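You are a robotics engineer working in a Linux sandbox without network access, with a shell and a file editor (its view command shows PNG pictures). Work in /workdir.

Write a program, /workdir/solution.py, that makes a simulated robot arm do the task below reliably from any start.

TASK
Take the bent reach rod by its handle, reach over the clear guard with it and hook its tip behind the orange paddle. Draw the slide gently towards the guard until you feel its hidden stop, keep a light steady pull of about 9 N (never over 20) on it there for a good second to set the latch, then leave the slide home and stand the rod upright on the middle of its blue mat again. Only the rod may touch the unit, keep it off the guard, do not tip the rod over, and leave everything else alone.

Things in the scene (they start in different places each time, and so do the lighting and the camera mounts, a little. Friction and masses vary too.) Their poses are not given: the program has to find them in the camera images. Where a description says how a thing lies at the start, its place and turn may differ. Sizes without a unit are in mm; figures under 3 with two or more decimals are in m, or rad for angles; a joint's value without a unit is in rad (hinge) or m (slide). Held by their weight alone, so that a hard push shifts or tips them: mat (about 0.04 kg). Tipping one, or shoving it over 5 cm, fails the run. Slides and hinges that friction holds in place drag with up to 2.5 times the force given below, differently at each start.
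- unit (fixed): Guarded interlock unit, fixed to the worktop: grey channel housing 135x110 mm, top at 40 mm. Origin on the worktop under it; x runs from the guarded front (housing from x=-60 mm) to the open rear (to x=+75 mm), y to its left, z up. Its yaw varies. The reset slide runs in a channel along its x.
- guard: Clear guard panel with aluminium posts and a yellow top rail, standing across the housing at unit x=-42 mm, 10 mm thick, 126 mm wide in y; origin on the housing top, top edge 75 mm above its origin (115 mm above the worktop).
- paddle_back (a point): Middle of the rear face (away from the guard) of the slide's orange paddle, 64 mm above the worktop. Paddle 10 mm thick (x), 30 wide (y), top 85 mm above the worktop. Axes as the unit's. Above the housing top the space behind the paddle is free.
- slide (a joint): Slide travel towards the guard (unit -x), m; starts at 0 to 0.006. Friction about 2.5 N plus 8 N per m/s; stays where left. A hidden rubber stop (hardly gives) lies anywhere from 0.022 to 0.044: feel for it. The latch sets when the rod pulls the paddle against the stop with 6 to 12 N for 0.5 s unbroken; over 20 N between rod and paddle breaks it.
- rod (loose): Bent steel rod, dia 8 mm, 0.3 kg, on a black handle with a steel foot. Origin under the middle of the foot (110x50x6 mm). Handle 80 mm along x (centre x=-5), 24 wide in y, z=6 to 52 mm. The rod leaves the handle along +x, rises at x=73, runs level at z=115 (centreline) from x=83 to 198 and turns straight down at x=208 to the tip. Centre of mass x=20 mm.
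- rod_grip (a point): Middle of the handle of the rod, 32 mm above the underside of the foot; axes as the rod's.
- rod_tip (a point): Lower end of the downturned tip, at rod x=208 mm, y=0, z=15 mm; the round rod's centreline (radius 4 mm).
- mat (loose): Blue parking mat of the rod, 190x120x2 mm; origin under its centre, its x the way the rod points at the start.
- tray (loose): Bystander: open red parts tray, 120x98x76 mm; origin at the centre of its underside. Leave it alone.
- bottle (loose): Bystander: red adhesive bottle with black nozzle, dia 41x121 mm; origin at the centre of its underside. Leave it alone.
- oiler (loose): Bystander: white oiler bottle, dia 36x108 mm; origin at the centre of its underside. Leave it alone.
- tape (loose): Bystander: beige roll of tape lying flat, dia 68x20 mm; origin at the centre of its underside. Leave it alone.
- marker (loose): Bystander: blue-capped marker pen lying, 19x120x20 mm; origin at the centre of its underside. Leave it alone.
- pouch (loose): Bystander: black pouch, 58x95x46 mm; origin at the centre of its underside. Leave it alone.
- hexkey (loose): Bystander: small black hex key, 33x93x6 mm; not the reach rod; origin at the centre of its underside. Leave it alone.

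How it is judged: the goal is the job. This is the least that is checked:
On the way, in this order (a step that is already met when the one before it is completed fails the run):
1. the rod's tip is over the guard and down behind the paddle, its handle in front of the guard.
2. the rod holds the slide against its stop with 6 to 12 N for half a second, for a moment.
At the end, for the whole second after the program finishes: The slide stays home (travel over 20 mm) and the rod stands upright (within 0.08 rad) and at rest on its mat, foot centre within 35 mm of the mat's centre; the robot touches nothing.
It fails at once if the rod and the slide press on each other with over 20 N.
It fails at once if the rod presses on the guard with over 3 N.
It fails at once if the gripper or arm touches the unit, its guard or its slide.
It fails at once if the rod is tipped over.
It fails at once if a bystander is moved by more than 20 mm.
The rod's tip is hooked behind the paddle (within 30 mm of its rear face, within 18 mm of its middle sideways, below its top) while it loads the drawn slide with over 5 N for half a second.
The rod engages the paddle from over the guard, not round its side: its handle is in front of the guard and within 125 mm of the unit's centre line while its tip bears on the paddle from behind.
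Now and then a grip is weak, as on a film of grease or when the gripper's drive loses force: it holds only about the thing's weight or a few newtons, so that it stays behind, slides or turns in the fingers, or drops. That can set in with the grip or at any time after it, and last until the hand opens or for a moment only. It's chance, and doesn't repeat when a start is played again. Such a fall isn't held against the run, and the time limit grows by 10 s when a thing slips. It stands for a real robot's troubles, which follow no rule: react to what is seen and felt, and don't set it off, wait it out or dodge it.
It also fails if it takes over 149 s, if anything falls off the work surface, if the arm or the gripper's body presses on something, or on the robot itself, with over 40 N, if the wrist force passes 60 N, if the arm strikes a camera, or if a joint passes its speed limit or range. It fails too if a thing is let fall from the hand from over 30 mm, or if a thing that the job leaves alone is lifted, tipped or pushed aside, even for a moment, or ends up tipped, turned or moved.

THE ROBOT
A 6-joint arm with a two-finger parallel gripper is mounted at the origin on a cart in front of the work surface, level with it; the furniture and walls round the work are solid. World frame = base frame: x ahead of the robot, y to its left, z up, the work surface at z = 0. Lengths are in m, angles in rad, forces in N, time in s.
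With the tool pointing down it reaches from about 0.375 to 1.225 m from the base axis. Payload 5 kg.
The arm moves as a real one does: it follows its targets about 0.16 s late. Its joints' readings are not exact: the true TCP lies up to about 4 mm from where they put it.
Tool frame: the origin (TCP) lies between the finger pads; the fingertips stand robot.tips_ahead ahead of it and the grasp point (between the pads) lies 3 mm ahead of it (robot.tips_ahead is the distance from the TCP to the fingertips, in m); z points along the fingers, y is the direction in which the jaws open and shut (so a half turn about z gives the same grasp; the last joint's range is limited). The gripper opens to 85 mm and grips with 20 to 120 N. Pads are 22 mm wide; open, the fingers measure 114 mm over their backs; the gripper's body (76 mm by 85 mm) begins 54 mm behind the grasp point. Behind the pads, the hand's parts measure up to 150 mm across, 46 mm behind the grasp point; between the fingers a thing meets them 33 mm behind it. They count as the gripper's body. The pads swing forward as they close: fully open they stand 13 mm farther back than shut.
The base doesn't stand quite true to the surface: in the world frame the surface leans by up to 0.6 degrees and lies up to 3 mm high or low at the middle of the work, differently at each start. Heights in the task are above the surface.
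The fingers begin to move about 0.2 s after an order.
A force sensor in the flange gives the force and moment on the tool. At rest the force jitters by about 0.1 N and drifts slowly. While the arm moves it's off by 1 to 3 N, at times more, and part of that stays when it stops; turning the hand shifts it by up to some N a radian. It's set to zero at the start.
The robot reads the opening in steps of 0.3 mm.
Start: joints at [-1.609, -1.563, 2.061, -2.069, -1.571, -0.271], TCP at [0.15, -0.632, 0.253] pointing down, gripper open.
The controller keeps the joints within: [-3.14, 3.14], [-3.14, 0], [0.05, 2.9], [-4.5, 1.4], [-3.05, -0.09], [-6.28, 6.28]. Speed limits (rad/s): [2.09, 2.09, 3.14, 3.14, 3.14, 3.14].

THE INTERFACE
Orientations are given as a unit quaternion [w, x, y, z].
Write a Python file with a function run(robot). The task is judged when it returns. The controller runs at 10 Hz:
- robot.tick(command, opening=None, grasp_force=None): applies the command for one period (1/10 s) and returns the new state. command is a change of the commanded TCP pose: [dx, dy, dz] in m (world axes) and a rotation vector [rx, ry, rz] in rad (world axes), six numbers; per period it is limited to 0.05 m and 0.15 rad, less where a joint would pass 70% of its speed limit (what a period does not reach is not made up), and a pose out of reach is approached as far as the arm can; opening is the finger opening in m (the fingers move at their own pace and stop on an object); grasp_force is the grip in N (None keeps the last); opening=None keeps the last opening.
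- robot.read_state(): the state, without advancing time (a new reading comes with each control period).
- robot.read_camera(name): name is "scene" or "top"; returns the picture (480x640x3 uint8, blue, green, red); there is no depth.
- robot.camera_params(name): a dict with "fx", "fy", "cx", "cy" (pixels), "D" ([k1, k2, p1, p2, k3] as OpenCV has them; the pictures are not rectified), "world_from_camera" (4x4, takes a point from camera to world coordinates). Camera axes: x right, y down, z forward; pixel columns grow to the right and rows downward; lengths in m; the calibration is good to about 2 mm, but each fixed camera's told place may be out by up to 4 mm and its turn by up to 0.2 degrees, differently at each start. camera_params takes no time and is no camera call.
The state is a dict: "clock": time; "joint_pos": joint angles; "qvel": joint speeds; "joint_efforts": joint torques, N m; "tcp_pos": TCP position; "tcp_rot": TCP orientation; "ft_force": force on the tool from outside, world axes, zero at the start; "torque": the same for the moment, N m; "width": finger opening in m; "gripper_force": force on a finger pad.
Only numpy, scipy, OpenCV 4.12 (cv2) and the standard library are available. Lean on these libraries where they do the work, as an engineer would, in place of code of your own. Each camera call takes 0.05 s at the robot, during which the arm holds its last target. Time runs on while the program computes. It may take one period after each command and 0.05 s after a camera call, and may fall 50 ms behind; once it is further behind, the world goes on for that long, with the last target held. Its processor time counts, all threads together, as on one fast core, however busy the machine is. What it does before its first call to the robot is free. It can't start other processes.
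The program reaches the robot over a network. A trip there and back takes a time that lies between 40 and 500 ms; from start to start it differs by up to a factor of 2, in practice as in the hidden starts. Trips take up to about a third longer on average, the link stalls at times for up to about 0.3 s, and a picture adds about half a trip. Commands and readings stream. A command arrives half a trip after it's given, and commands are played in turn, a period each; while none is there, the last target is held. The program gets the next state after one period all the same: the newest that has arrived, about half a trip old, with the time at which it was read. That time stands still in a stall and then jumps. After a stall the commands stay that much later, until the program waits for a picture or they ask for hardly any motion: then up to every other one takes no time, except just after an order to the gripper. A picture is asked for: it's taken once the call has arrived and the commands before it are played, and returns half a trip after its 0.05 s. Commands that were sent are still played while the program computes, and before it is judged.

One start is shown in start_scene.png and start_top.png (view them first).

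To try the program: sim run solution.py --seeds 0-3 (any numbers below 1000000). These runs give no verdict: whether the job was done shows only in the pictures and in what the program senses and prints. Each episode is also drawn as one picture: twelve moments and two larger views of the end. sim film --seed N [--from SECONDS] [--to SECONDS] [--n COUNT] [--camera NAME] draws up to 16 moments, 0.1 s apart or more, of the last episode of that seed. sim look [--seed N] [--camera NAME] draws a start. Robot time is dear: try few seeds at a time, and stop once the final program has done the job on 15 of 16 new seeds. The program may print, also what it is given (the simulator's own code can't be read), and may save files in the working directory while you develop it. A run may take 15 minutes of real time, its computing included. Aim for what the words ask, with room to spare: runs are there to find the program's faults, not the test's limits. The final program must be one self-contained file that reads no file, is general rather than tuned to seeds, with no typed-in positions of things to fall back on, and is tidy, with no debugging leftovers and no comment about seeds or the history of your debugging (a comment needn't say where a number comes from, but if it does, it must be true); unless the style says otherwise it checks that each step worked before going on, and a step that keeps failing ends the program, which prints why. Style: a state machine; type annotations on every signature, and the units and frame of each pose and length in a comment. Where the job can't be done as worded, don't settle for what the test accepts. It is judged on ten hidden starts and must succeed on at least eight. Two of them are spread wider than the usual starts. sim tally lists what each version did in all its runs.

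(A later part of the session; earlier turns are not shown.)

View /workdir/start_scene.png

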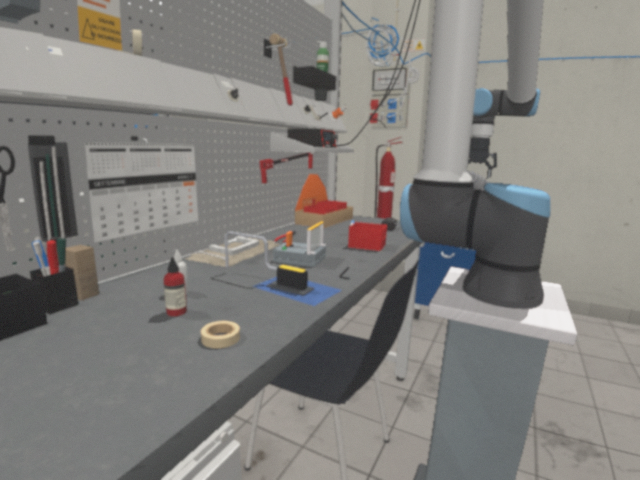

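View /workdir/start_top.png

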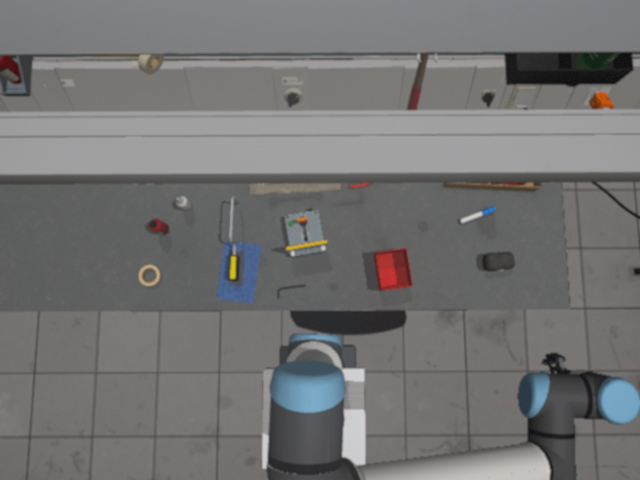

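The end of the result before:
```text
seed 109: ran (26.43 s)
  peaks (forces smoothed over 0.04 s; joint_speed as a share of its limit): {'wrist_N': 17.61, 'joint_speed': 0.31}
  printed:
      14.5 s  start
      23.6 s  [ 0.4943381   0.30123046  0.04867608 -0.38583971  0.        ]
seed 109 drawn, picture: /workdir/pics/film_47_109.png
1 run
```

```bash
cd /workdir; awk 'length>100' solution.py; for r in 200-203 204-207 208-211 212-215; do sim run solution.py --seeds $r > o.txt; cat o.txt; [ $(grep -c "done:" o.txt) = 4 ] || break; done; sim tally | tail -1
```

```text
seed 200: ran (94.93 s)
  peaks (forces smoothed over 0.04 s; joint_speed as a share of its limit): {'wrist_N': 11.88, 'joint_speed': 0.39}
  printed:
      12.4 s  LIFT failed: the grip has only 15 N
      28.2 s  LIFT failed: the grip has only 8 N
      74.3 s  held 8.1 N on the stop at 30.2 mm
      92.8 s  done: slide home at 31.3 mm, rod upright 1.8 mm from the mat's middle
seed 201: ran (67.39 s)
  peaks (forces smoothed over 0.04 s; joint_speed as a share of its limit): {'wrist_N': 12.07, 'joint_speed': 0.23}
  printed:
      45.0 s  held 8.9 N on the stop at 30.5 mm
      65.0 s  done: slide home at 29.3 mm, rod upright 3.1 mm from the mat's middle
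seed 202: ran (73.58 s)
  peaks (forces smoothed over 0.04 s; joint_speed as a share of its limit): {'wrist_N': 11.43, 'joint_speed': 0.38}
  printed:
      50.8 s  held 9.3 N on the stop at 37.3 mm
      71.4 s  done: slide home at 37.5 mm, rod upright 1.0 mm from the mat's middle
seed 203: ran (76.34 s)
  peaks (forces smoothed over 0.04 s; joint_speed as a share of its limit): {'wrist_N': 11.75, 'joint_speed': 0.27}
  printed:
      53.9 s  held 8.9 N on the stop at 38.7 mm
      74.1 s  done: slide home at 37.0 mm, rod upright 1.4 mm from the mat's middle
seed 200 drawn, picture: /workdir/pics/film_51_200.png
seed 201 drawn, picture: /workdir/pics/film_51_201.png
seed 202 drawn, picture: /workdir/pics/film_51_202.png
seed 203 drawn, picture: /workdir/pics/film_51_203.png
4 run
seed 204: ran (79.06 s)
  peaks (forces smoothed over 0.04 s; joint_speed as a share of its limit): {'wrist_N': 12.54, 'joint_speed': 0.3}
  printed:
      56.4 s  held 8.8 N on the stop at 46.4 mm
      77.0 s  done: slide home at 43.8 mm, rod upright 1.3 mm from the mat's middle
seed 205: ran (69.81 s)
  peaks (forces smoothed over 0.04 s; joint_speed as a share of its limit): {'wrist_N': 12.03, 'joint_speed': 0.23}
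  printed:
      49.0 s  held 8.9 N on the stop at 36.3 mm
      67.6 s  done: slide home at 35.3 mm, rod upright 0.9 mm from the mat's middle
seed 206: ran (75.83 s)
  peaks (forces smoothed over 0.04 s; joint_speed as a share of its limit): {'wrist_N': 13.4, 'joint_speed': 0.2}
  printed:
      12.1 s  LIFT failed: the grip has only 13 N
      49.7 s  held 9.1 N on the stop at 23.9 mm
      73.7 s  done: slide home at 24.3 mm, rod upright 2.9 mm from the mat's middle
seed 207: ran (145.57 s)
  peaks (forces smoothed over 0.04 s; joint_speed as a share of its limit): {'wrist_N': 12.54, 'joint_speed': 0.23}
  printed:
      17.2 s  HOOK failed: the rod slipped 2 mm down in the fingers and turned 0.25 rad
      72.9 s  DRAW failed: the paddle has stayed 2 mm behind the hand
     125.4 s  held 9.0 N on the stop at 24.1 mm
     143.5 s  done: slide home at 26.3 mm, rod upright 1.8 mm from the mat's middle
seed 204 drawn, picture: /workdir/pics/film_55_204.png
seed 205 drawn, picture: /workdir/pics/film_55_205.png
seed 206 drawn, picture: /workdir/pics/film_55_206.png
seed 207 drawn, picture: /workdir/pics/film_55_207.png
4 run
seed 208: ran (59.84 s)
  peaks (forces smoothed over 0.04 s; joint_speed as a share of its limit): {'wrist_N': 11.94, 'joint_speed': 0.42}
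  printed:
      38.5 s  held 8.8 N on the stop at 22.7 mm
      57.6 s  done: slide home at 23.8 mm, rod upright 1.3 mm from the mat's middle
seed 209: ran (87.98 s)
  peaks (forces smoothed over 0.04 s; joint_speed as a share of its limit): {'wrist_N': 12.17, 'joint_speed': 0.4}
  printed:
      64.2 s  held 8.6 N on the stop at 41.3 mm
      85.5 s  done: slide home at 41.3 mm, rod upright 1.1 mm from the mat's middle
seed 210: ran (92.45 s)
  peaks (forces smoothed over 0.04 s; joint_speed as a share of its limit): {'wrist_N': 11.46, 'joint_speed': 0.38}
  printed:
      69.2 s  held 8.8 N on the stop at 43.6 mm
      90.1 s  done: slide home at 43.8 mm, rod upright 0.5 mm from the mat's middle
seed 211: ran (88.16 s)
  peaks (forces smoothed over 0.04 s; joint_speed as a share of its limit): {'wrist_N': 11.91, 'joint_speed': 0.21}
  printed:
      11.8 s  LIFT failed: the grip has only 13 N
      66.2 s  held 9.1 N on the stop at 39.1 mm
      86.0 s  done: slide home at 37.3 mm, rod upright 3.2 mm from the mat's middle
seed 208 drawn, picture: /workdir/pics/film_59_208.png
seed 209 drawn, picture: /workdir/pics/film_59_209.png
seed 210 drawn, picture: /workdir/pics/film_59_210.png
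seed 211 drawn, picture: /workdir/pics/film_59_211.png
4 run
seed 212: ran (86.09 s)
  peaks (forces smoothed over 0.04 s; joint_speed as a share of its limit): {'wrist_N': 12.84, 'joint_speed': 0.37}
  printed:
      60.7 s  held 9.3 N on the stop at 38.8 mm
      83.8 s  done: slide home at 39.3 mm, rod upright 0.5 mm from the mat's middle
seed 213: ran (76.29 s)
  peaks (forces smoothed over 0.04 s; joint_speed as a share of its limit): {'wrist_N': 12.37, 'joint_speed': 0.18}
  printed:
      52.8 s  held 9.0 N on the stop at 35.8 mm
      74.0 s  done: slide home at 35.3 mm, rod upright 2.3 mm from the mat's middle
seed 214: ran (89.58 s)
  peaks (forces smoothed over 0.04 s; joint_speed as a share of its limit): {'wrist_N': 15.0, 'joint_speed': 0.27}
  printed:
      12.2 s  LIFT failed: the grip has only 11 N
      65.7 s  held 8.8 N on the stop at 35.4 mm
      87.2 s  done: slide home at 33.0 mm, rod upright 1.4 mm from the mat's middle
seed 215: ran (79.35 s)
  peaks (forces smoothed over 0.04 s; joint_speed as a share of its limit): {'wrist_N': 20.29, 'joint_speed': 0.38}
  printed:
      50.1 s  held 9.3 N on the stop at 31.9 mm
      77.1 s  done: slide home at 32.8 mm, rod upright 1.6 mm from the mat's middle
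seed 212 drawn, picture: /workdir/pics/film_63_212.png
seed 213 drawn, picture: /workdir/pics/film_63_213.png
seed 214 drawn, picture: /workdir/pics/film_63_214.png
seed 215 drawn, picture: /workdir/pics/film_63_215.png
4 run
version 22, solution.py as it stands: 16 runs, on seeds 200-215; peak wrist force 20 N, highest fall 1 mm, largest shift of a thing to be left alone 0 mm
```

```bash
cd /workdir; sim film --seed 207 --from 14 --to 28 --n 8 > f1.txt; sim film --seed 215 --from 58 --to 72 --n 8 > f2.txt; python3 - <<'E'
import cv2,re,glob,numpy as np,ast
T=[]
for s in range(200,216):
    im=cv2.imread(glob.glob(f'pics/film_*_{s}.png')[0]);t=np.vstack([cv2.resize(im[830:980,110:470],(480,200)),cv2.resize(im[850:985,740:1010],(480,240))]);cv2.putText(t,str(s),(5,20),0,.7,(0,255,255),2);T.append(t)
cv2.imwrite('z.png',cv2.convertScaleAbs(np.vstack([np.hstack(T[i:i+4]) for i in range(0,16,4)]),alpha=1.3))
T=[]
for f in('f1.txt','f2.txt'):
    im=cv2.imread(re.search('/workdir.*png',open(f).read())[0]);print(im.shape)
    T+=[cv2.resize(im[r*225+75:r*225+155,c*300+95:c*300+195],None,fx=4.5,fy=4.5,interpolation=cv2.INTER_CUBIC) for r in range(2) for c in range(4)]
cv2.imwrite('z2.png',cv2.convertScaleAbs(np.vstack([np.hstack(T[i:i+4]) for i in range(0,16,4)]),alpha=1.5))
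print('unannotated:',[n.name for n in ast.walk(ast.parse(open('solution.py').read())) if isinstance(n,ast.FunctionDef) and (n.returns is None or any(a.annotation is None and a.arg!='self' for a in n.args.args))])
E
grep -niE "seed|pickle|debug|imread" solution.py; wc -l solution.py
```

View /workdir/z.png

View /workdir/z2.png

```text
(900, 1200, 3)
(900, 1200, 3)
unannotated: []
781 solution.py
```

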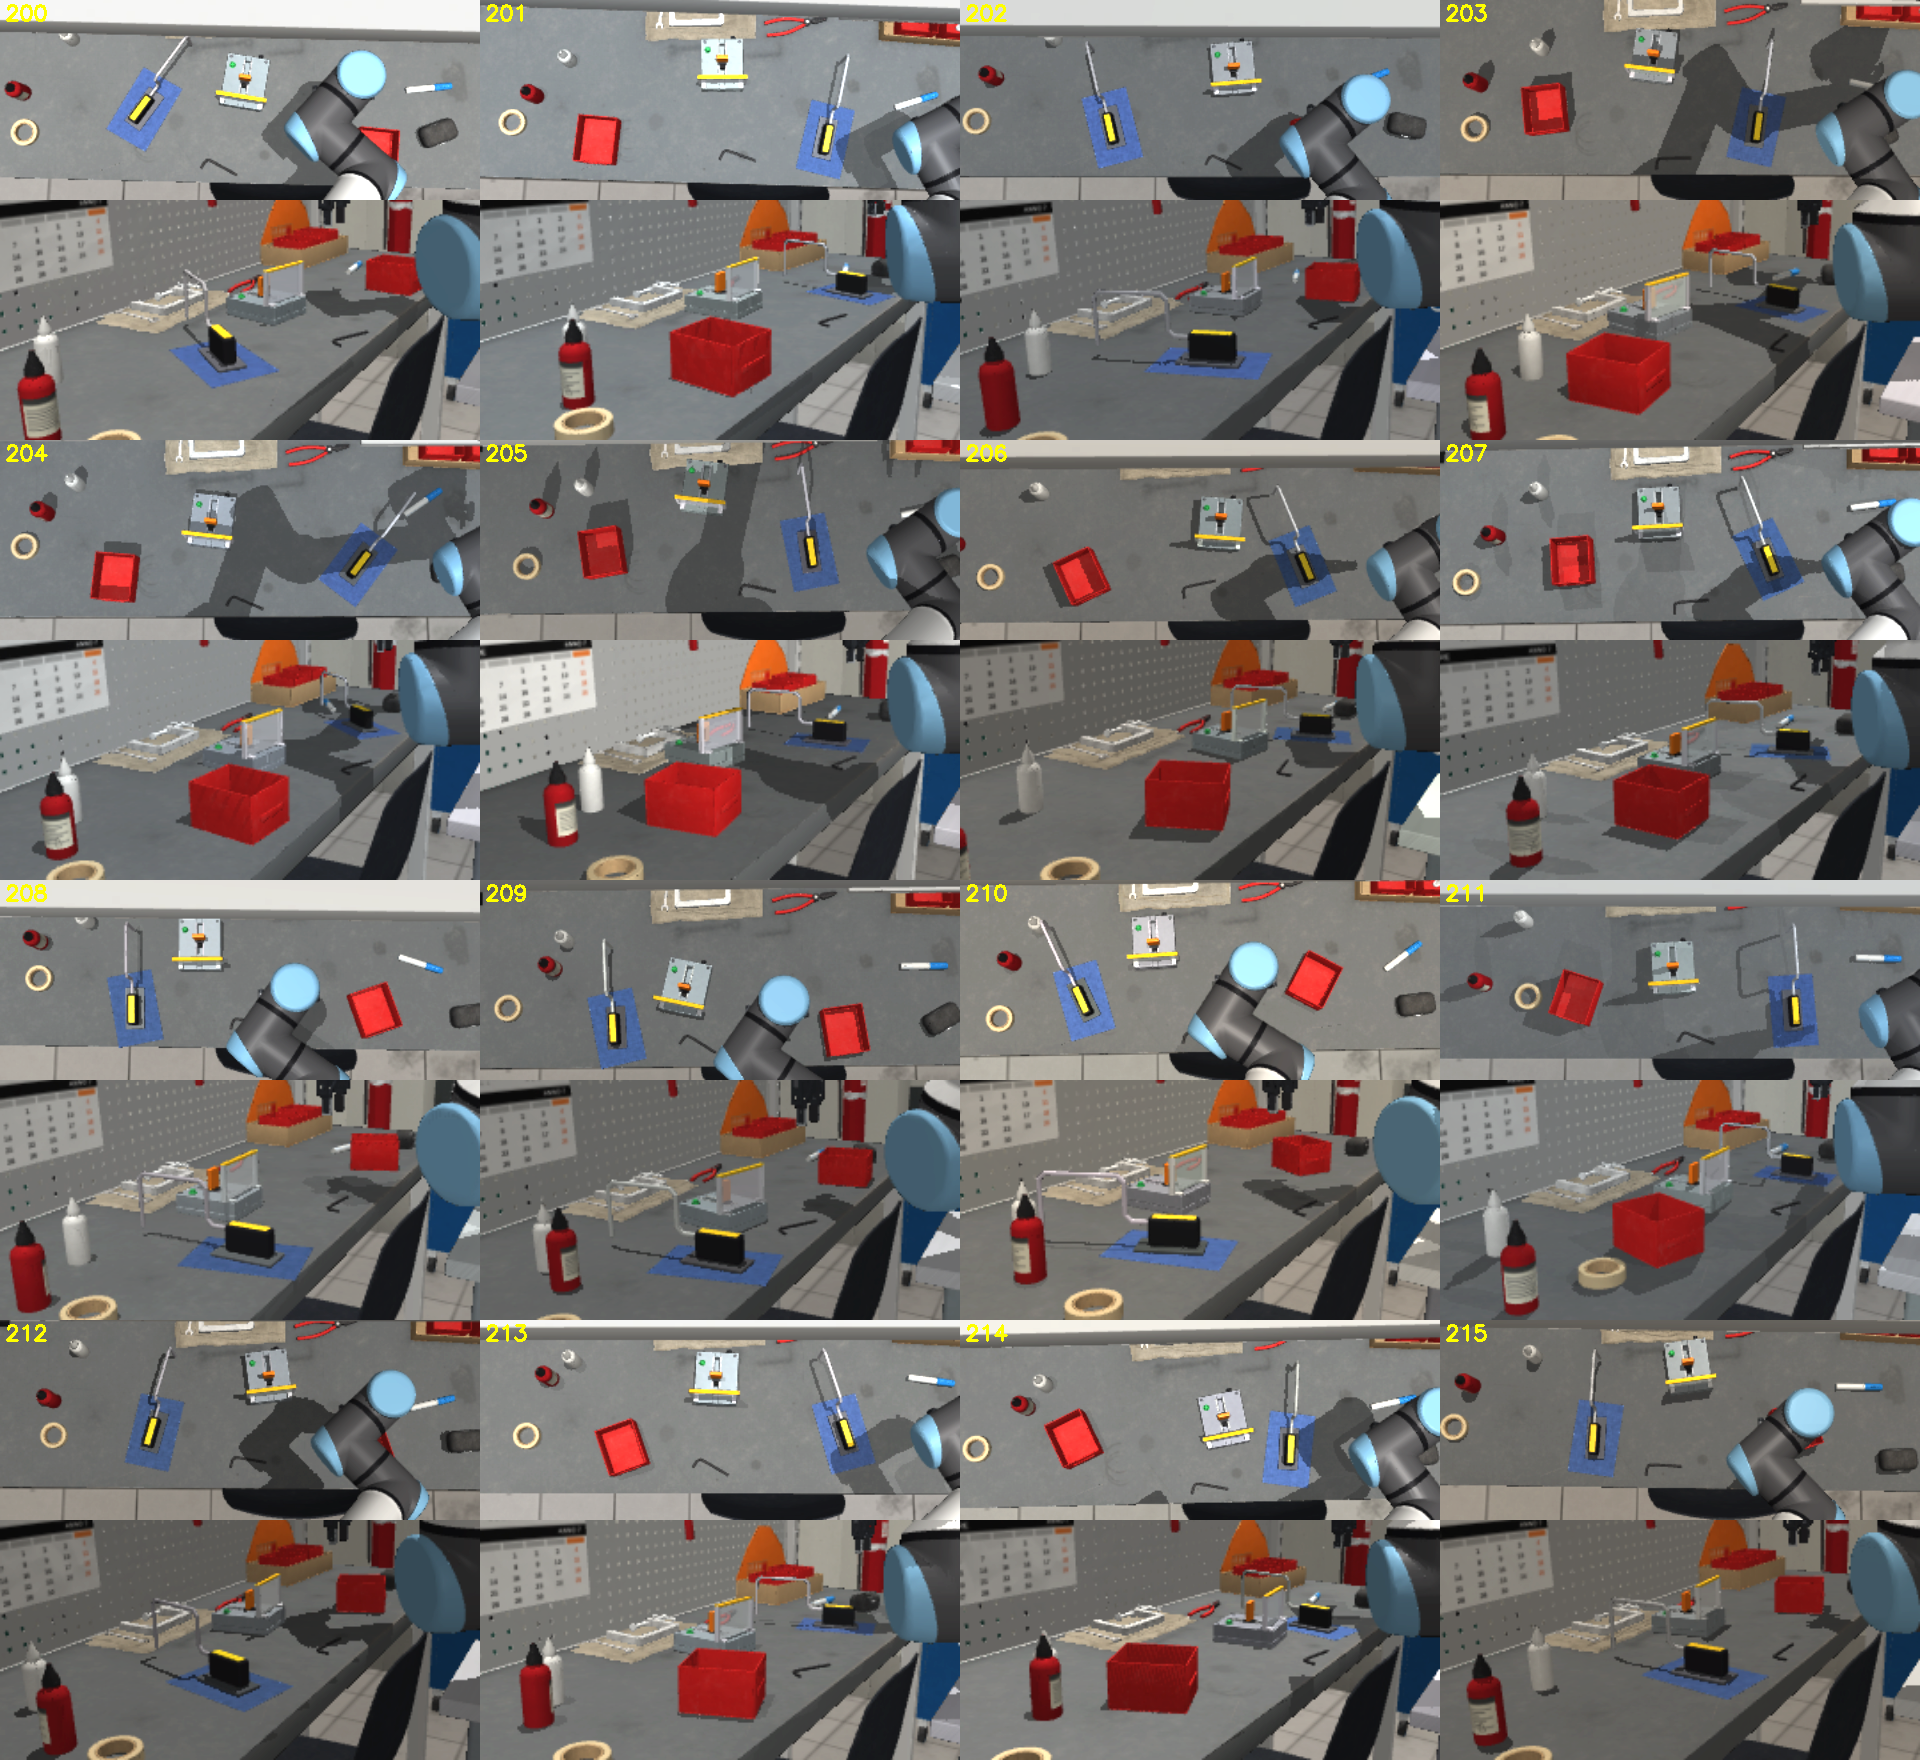

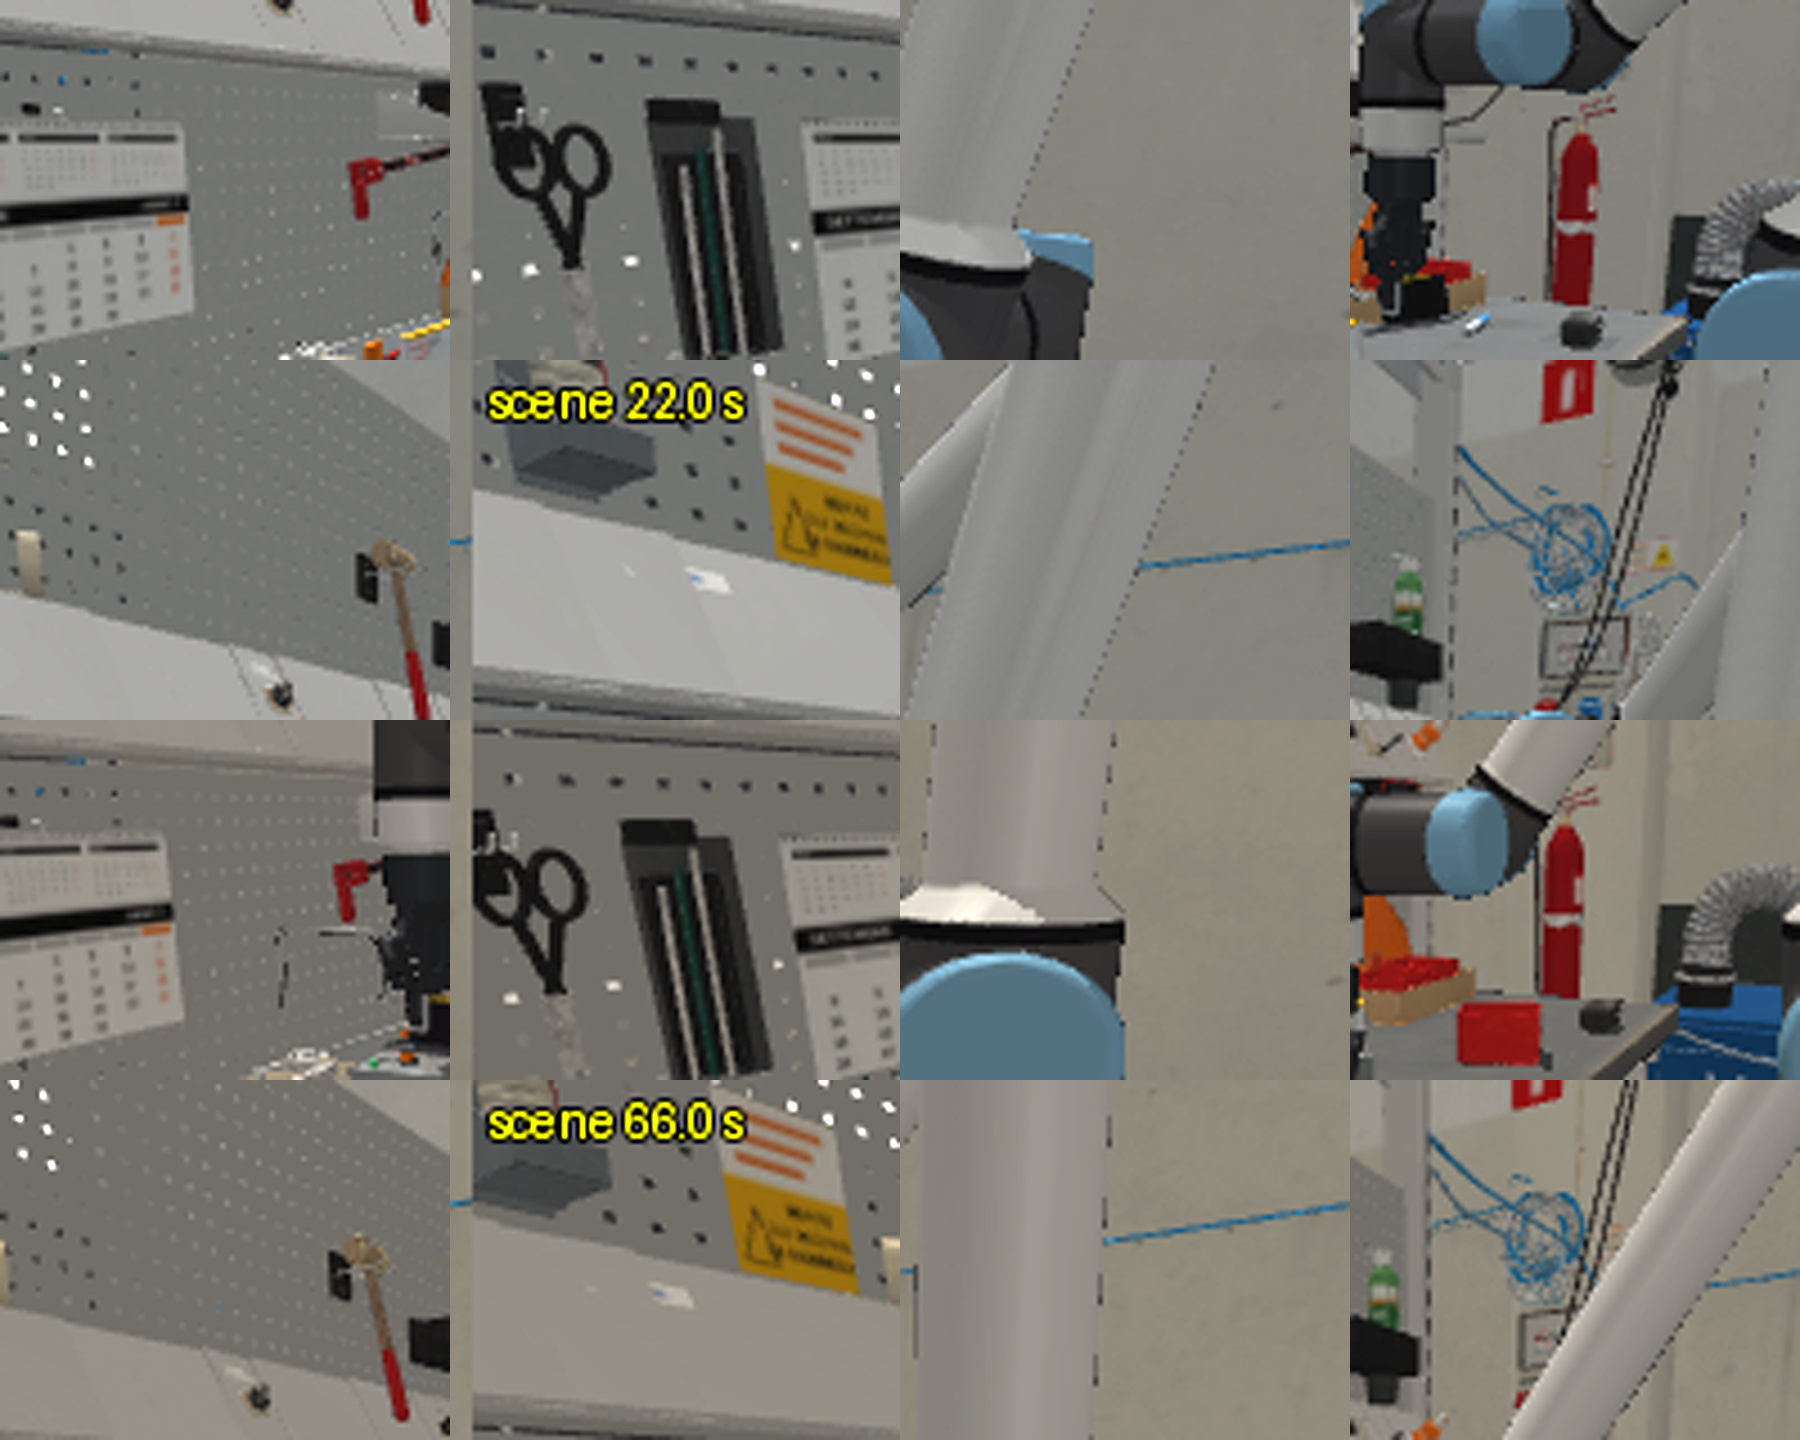

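```bash
cd /workdir; python3 - <<'E'
import cv2,re,numpy as np
T=[]
for f in('f1.txt','f2.txt'):
    im=cv2.imread(re.search('/workdir.*png',open(f).read())[0])
    T+=[cv2.resize(im[i//3*300+110:i//3*300+210,i%3*400+130:i%3*400+260],None,fx=3.5,fy=3.5,interpolation=cv2.INTER_CUBIC) for i in range(8)]
cv2.imwrite('z2.png',cv2.convertScaleAbs(np.vstack([np.hstack(T[i:i+4]) for i in range(0,16,4)]),alpha=1.5))
E
sim tally | tail -1
```

View /workdir/z2.png

```text
version 22, solution.py as it stands: 16 runs, on seeds 200-215; peak wrist force 20 N, highest fall 1 mm, largest shift of a thing to be left alone 0 mm
```

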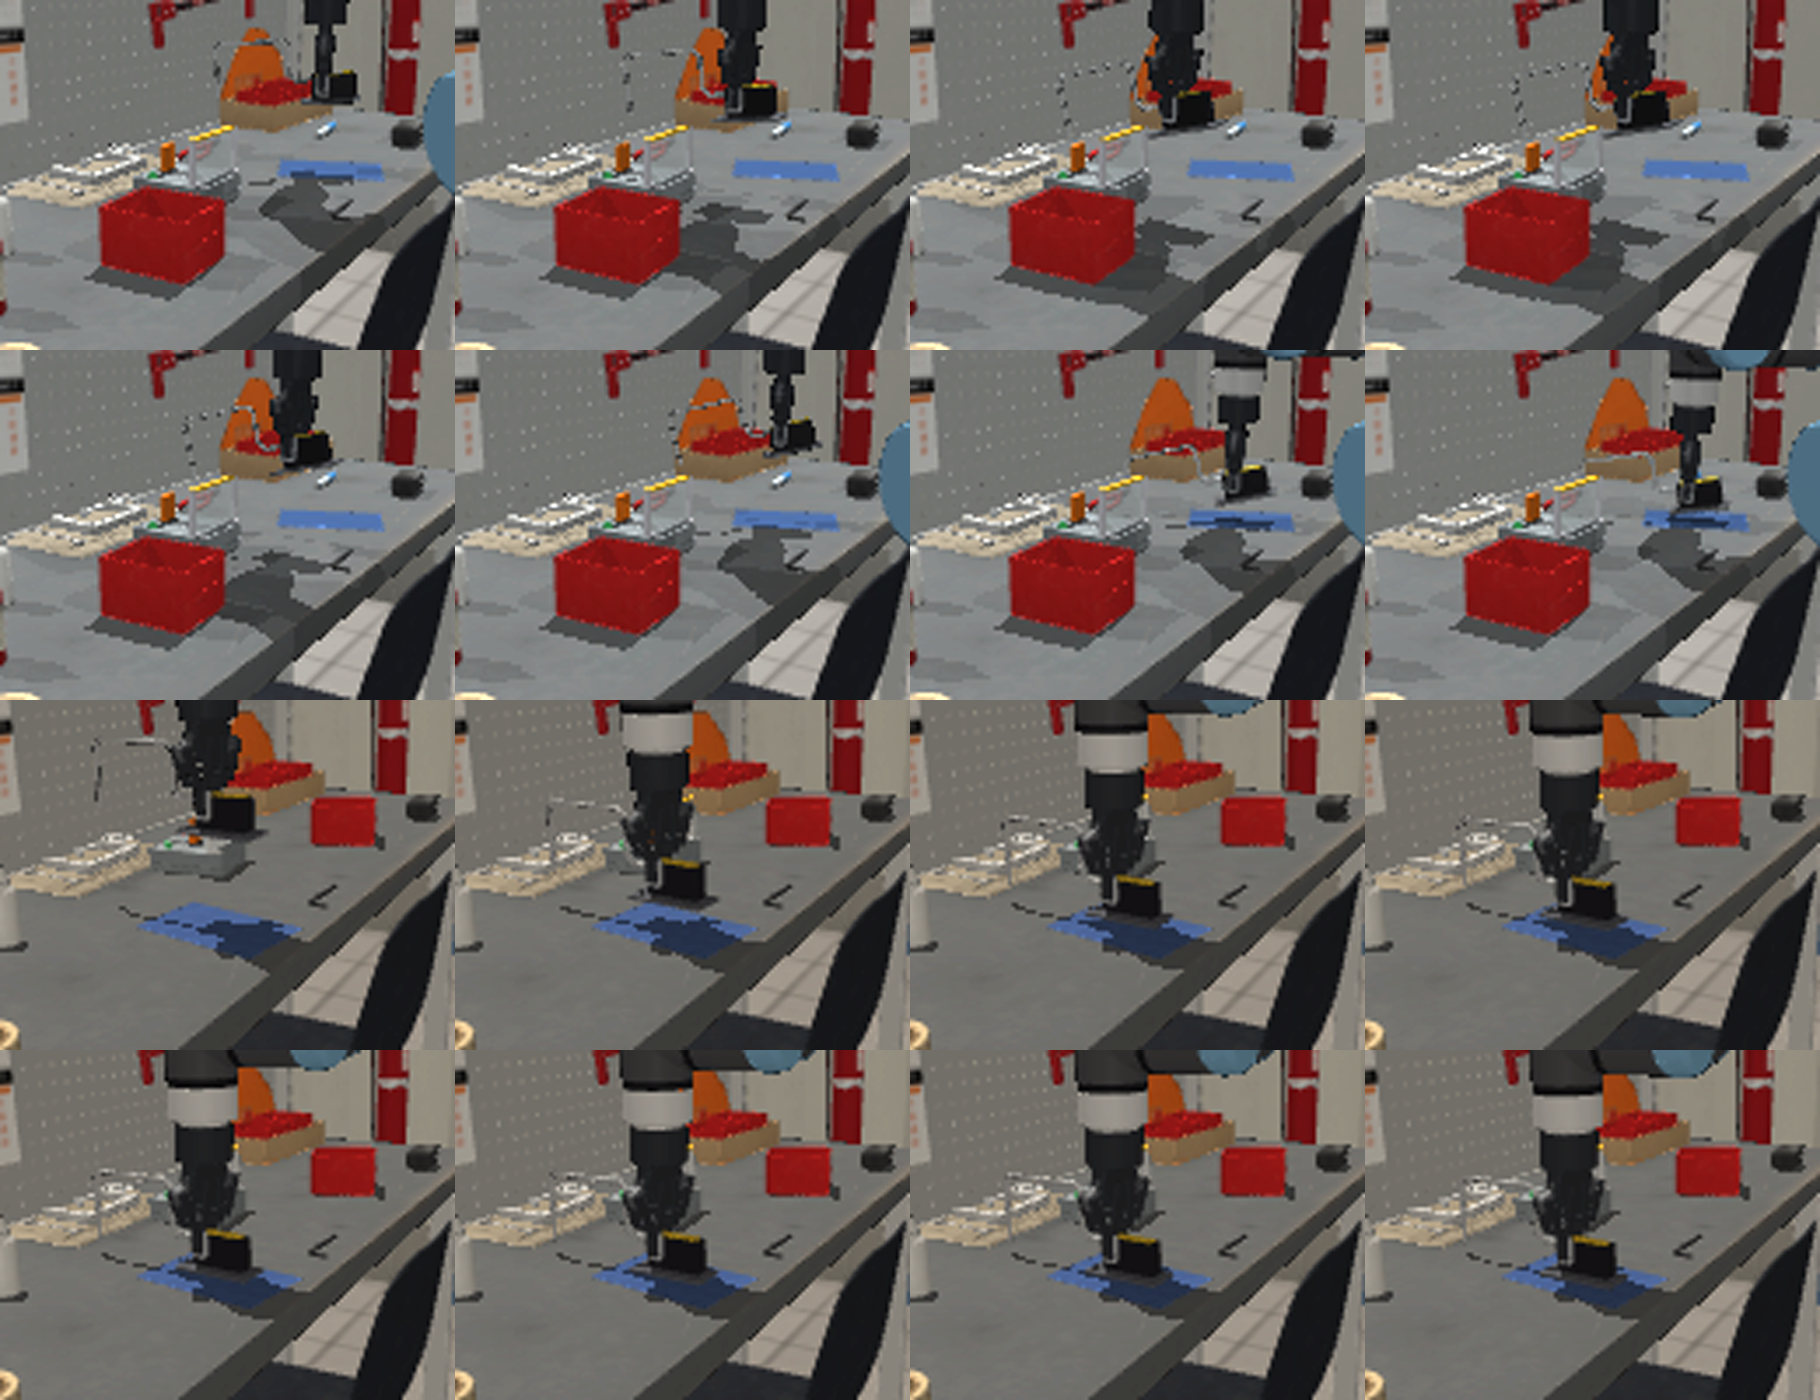

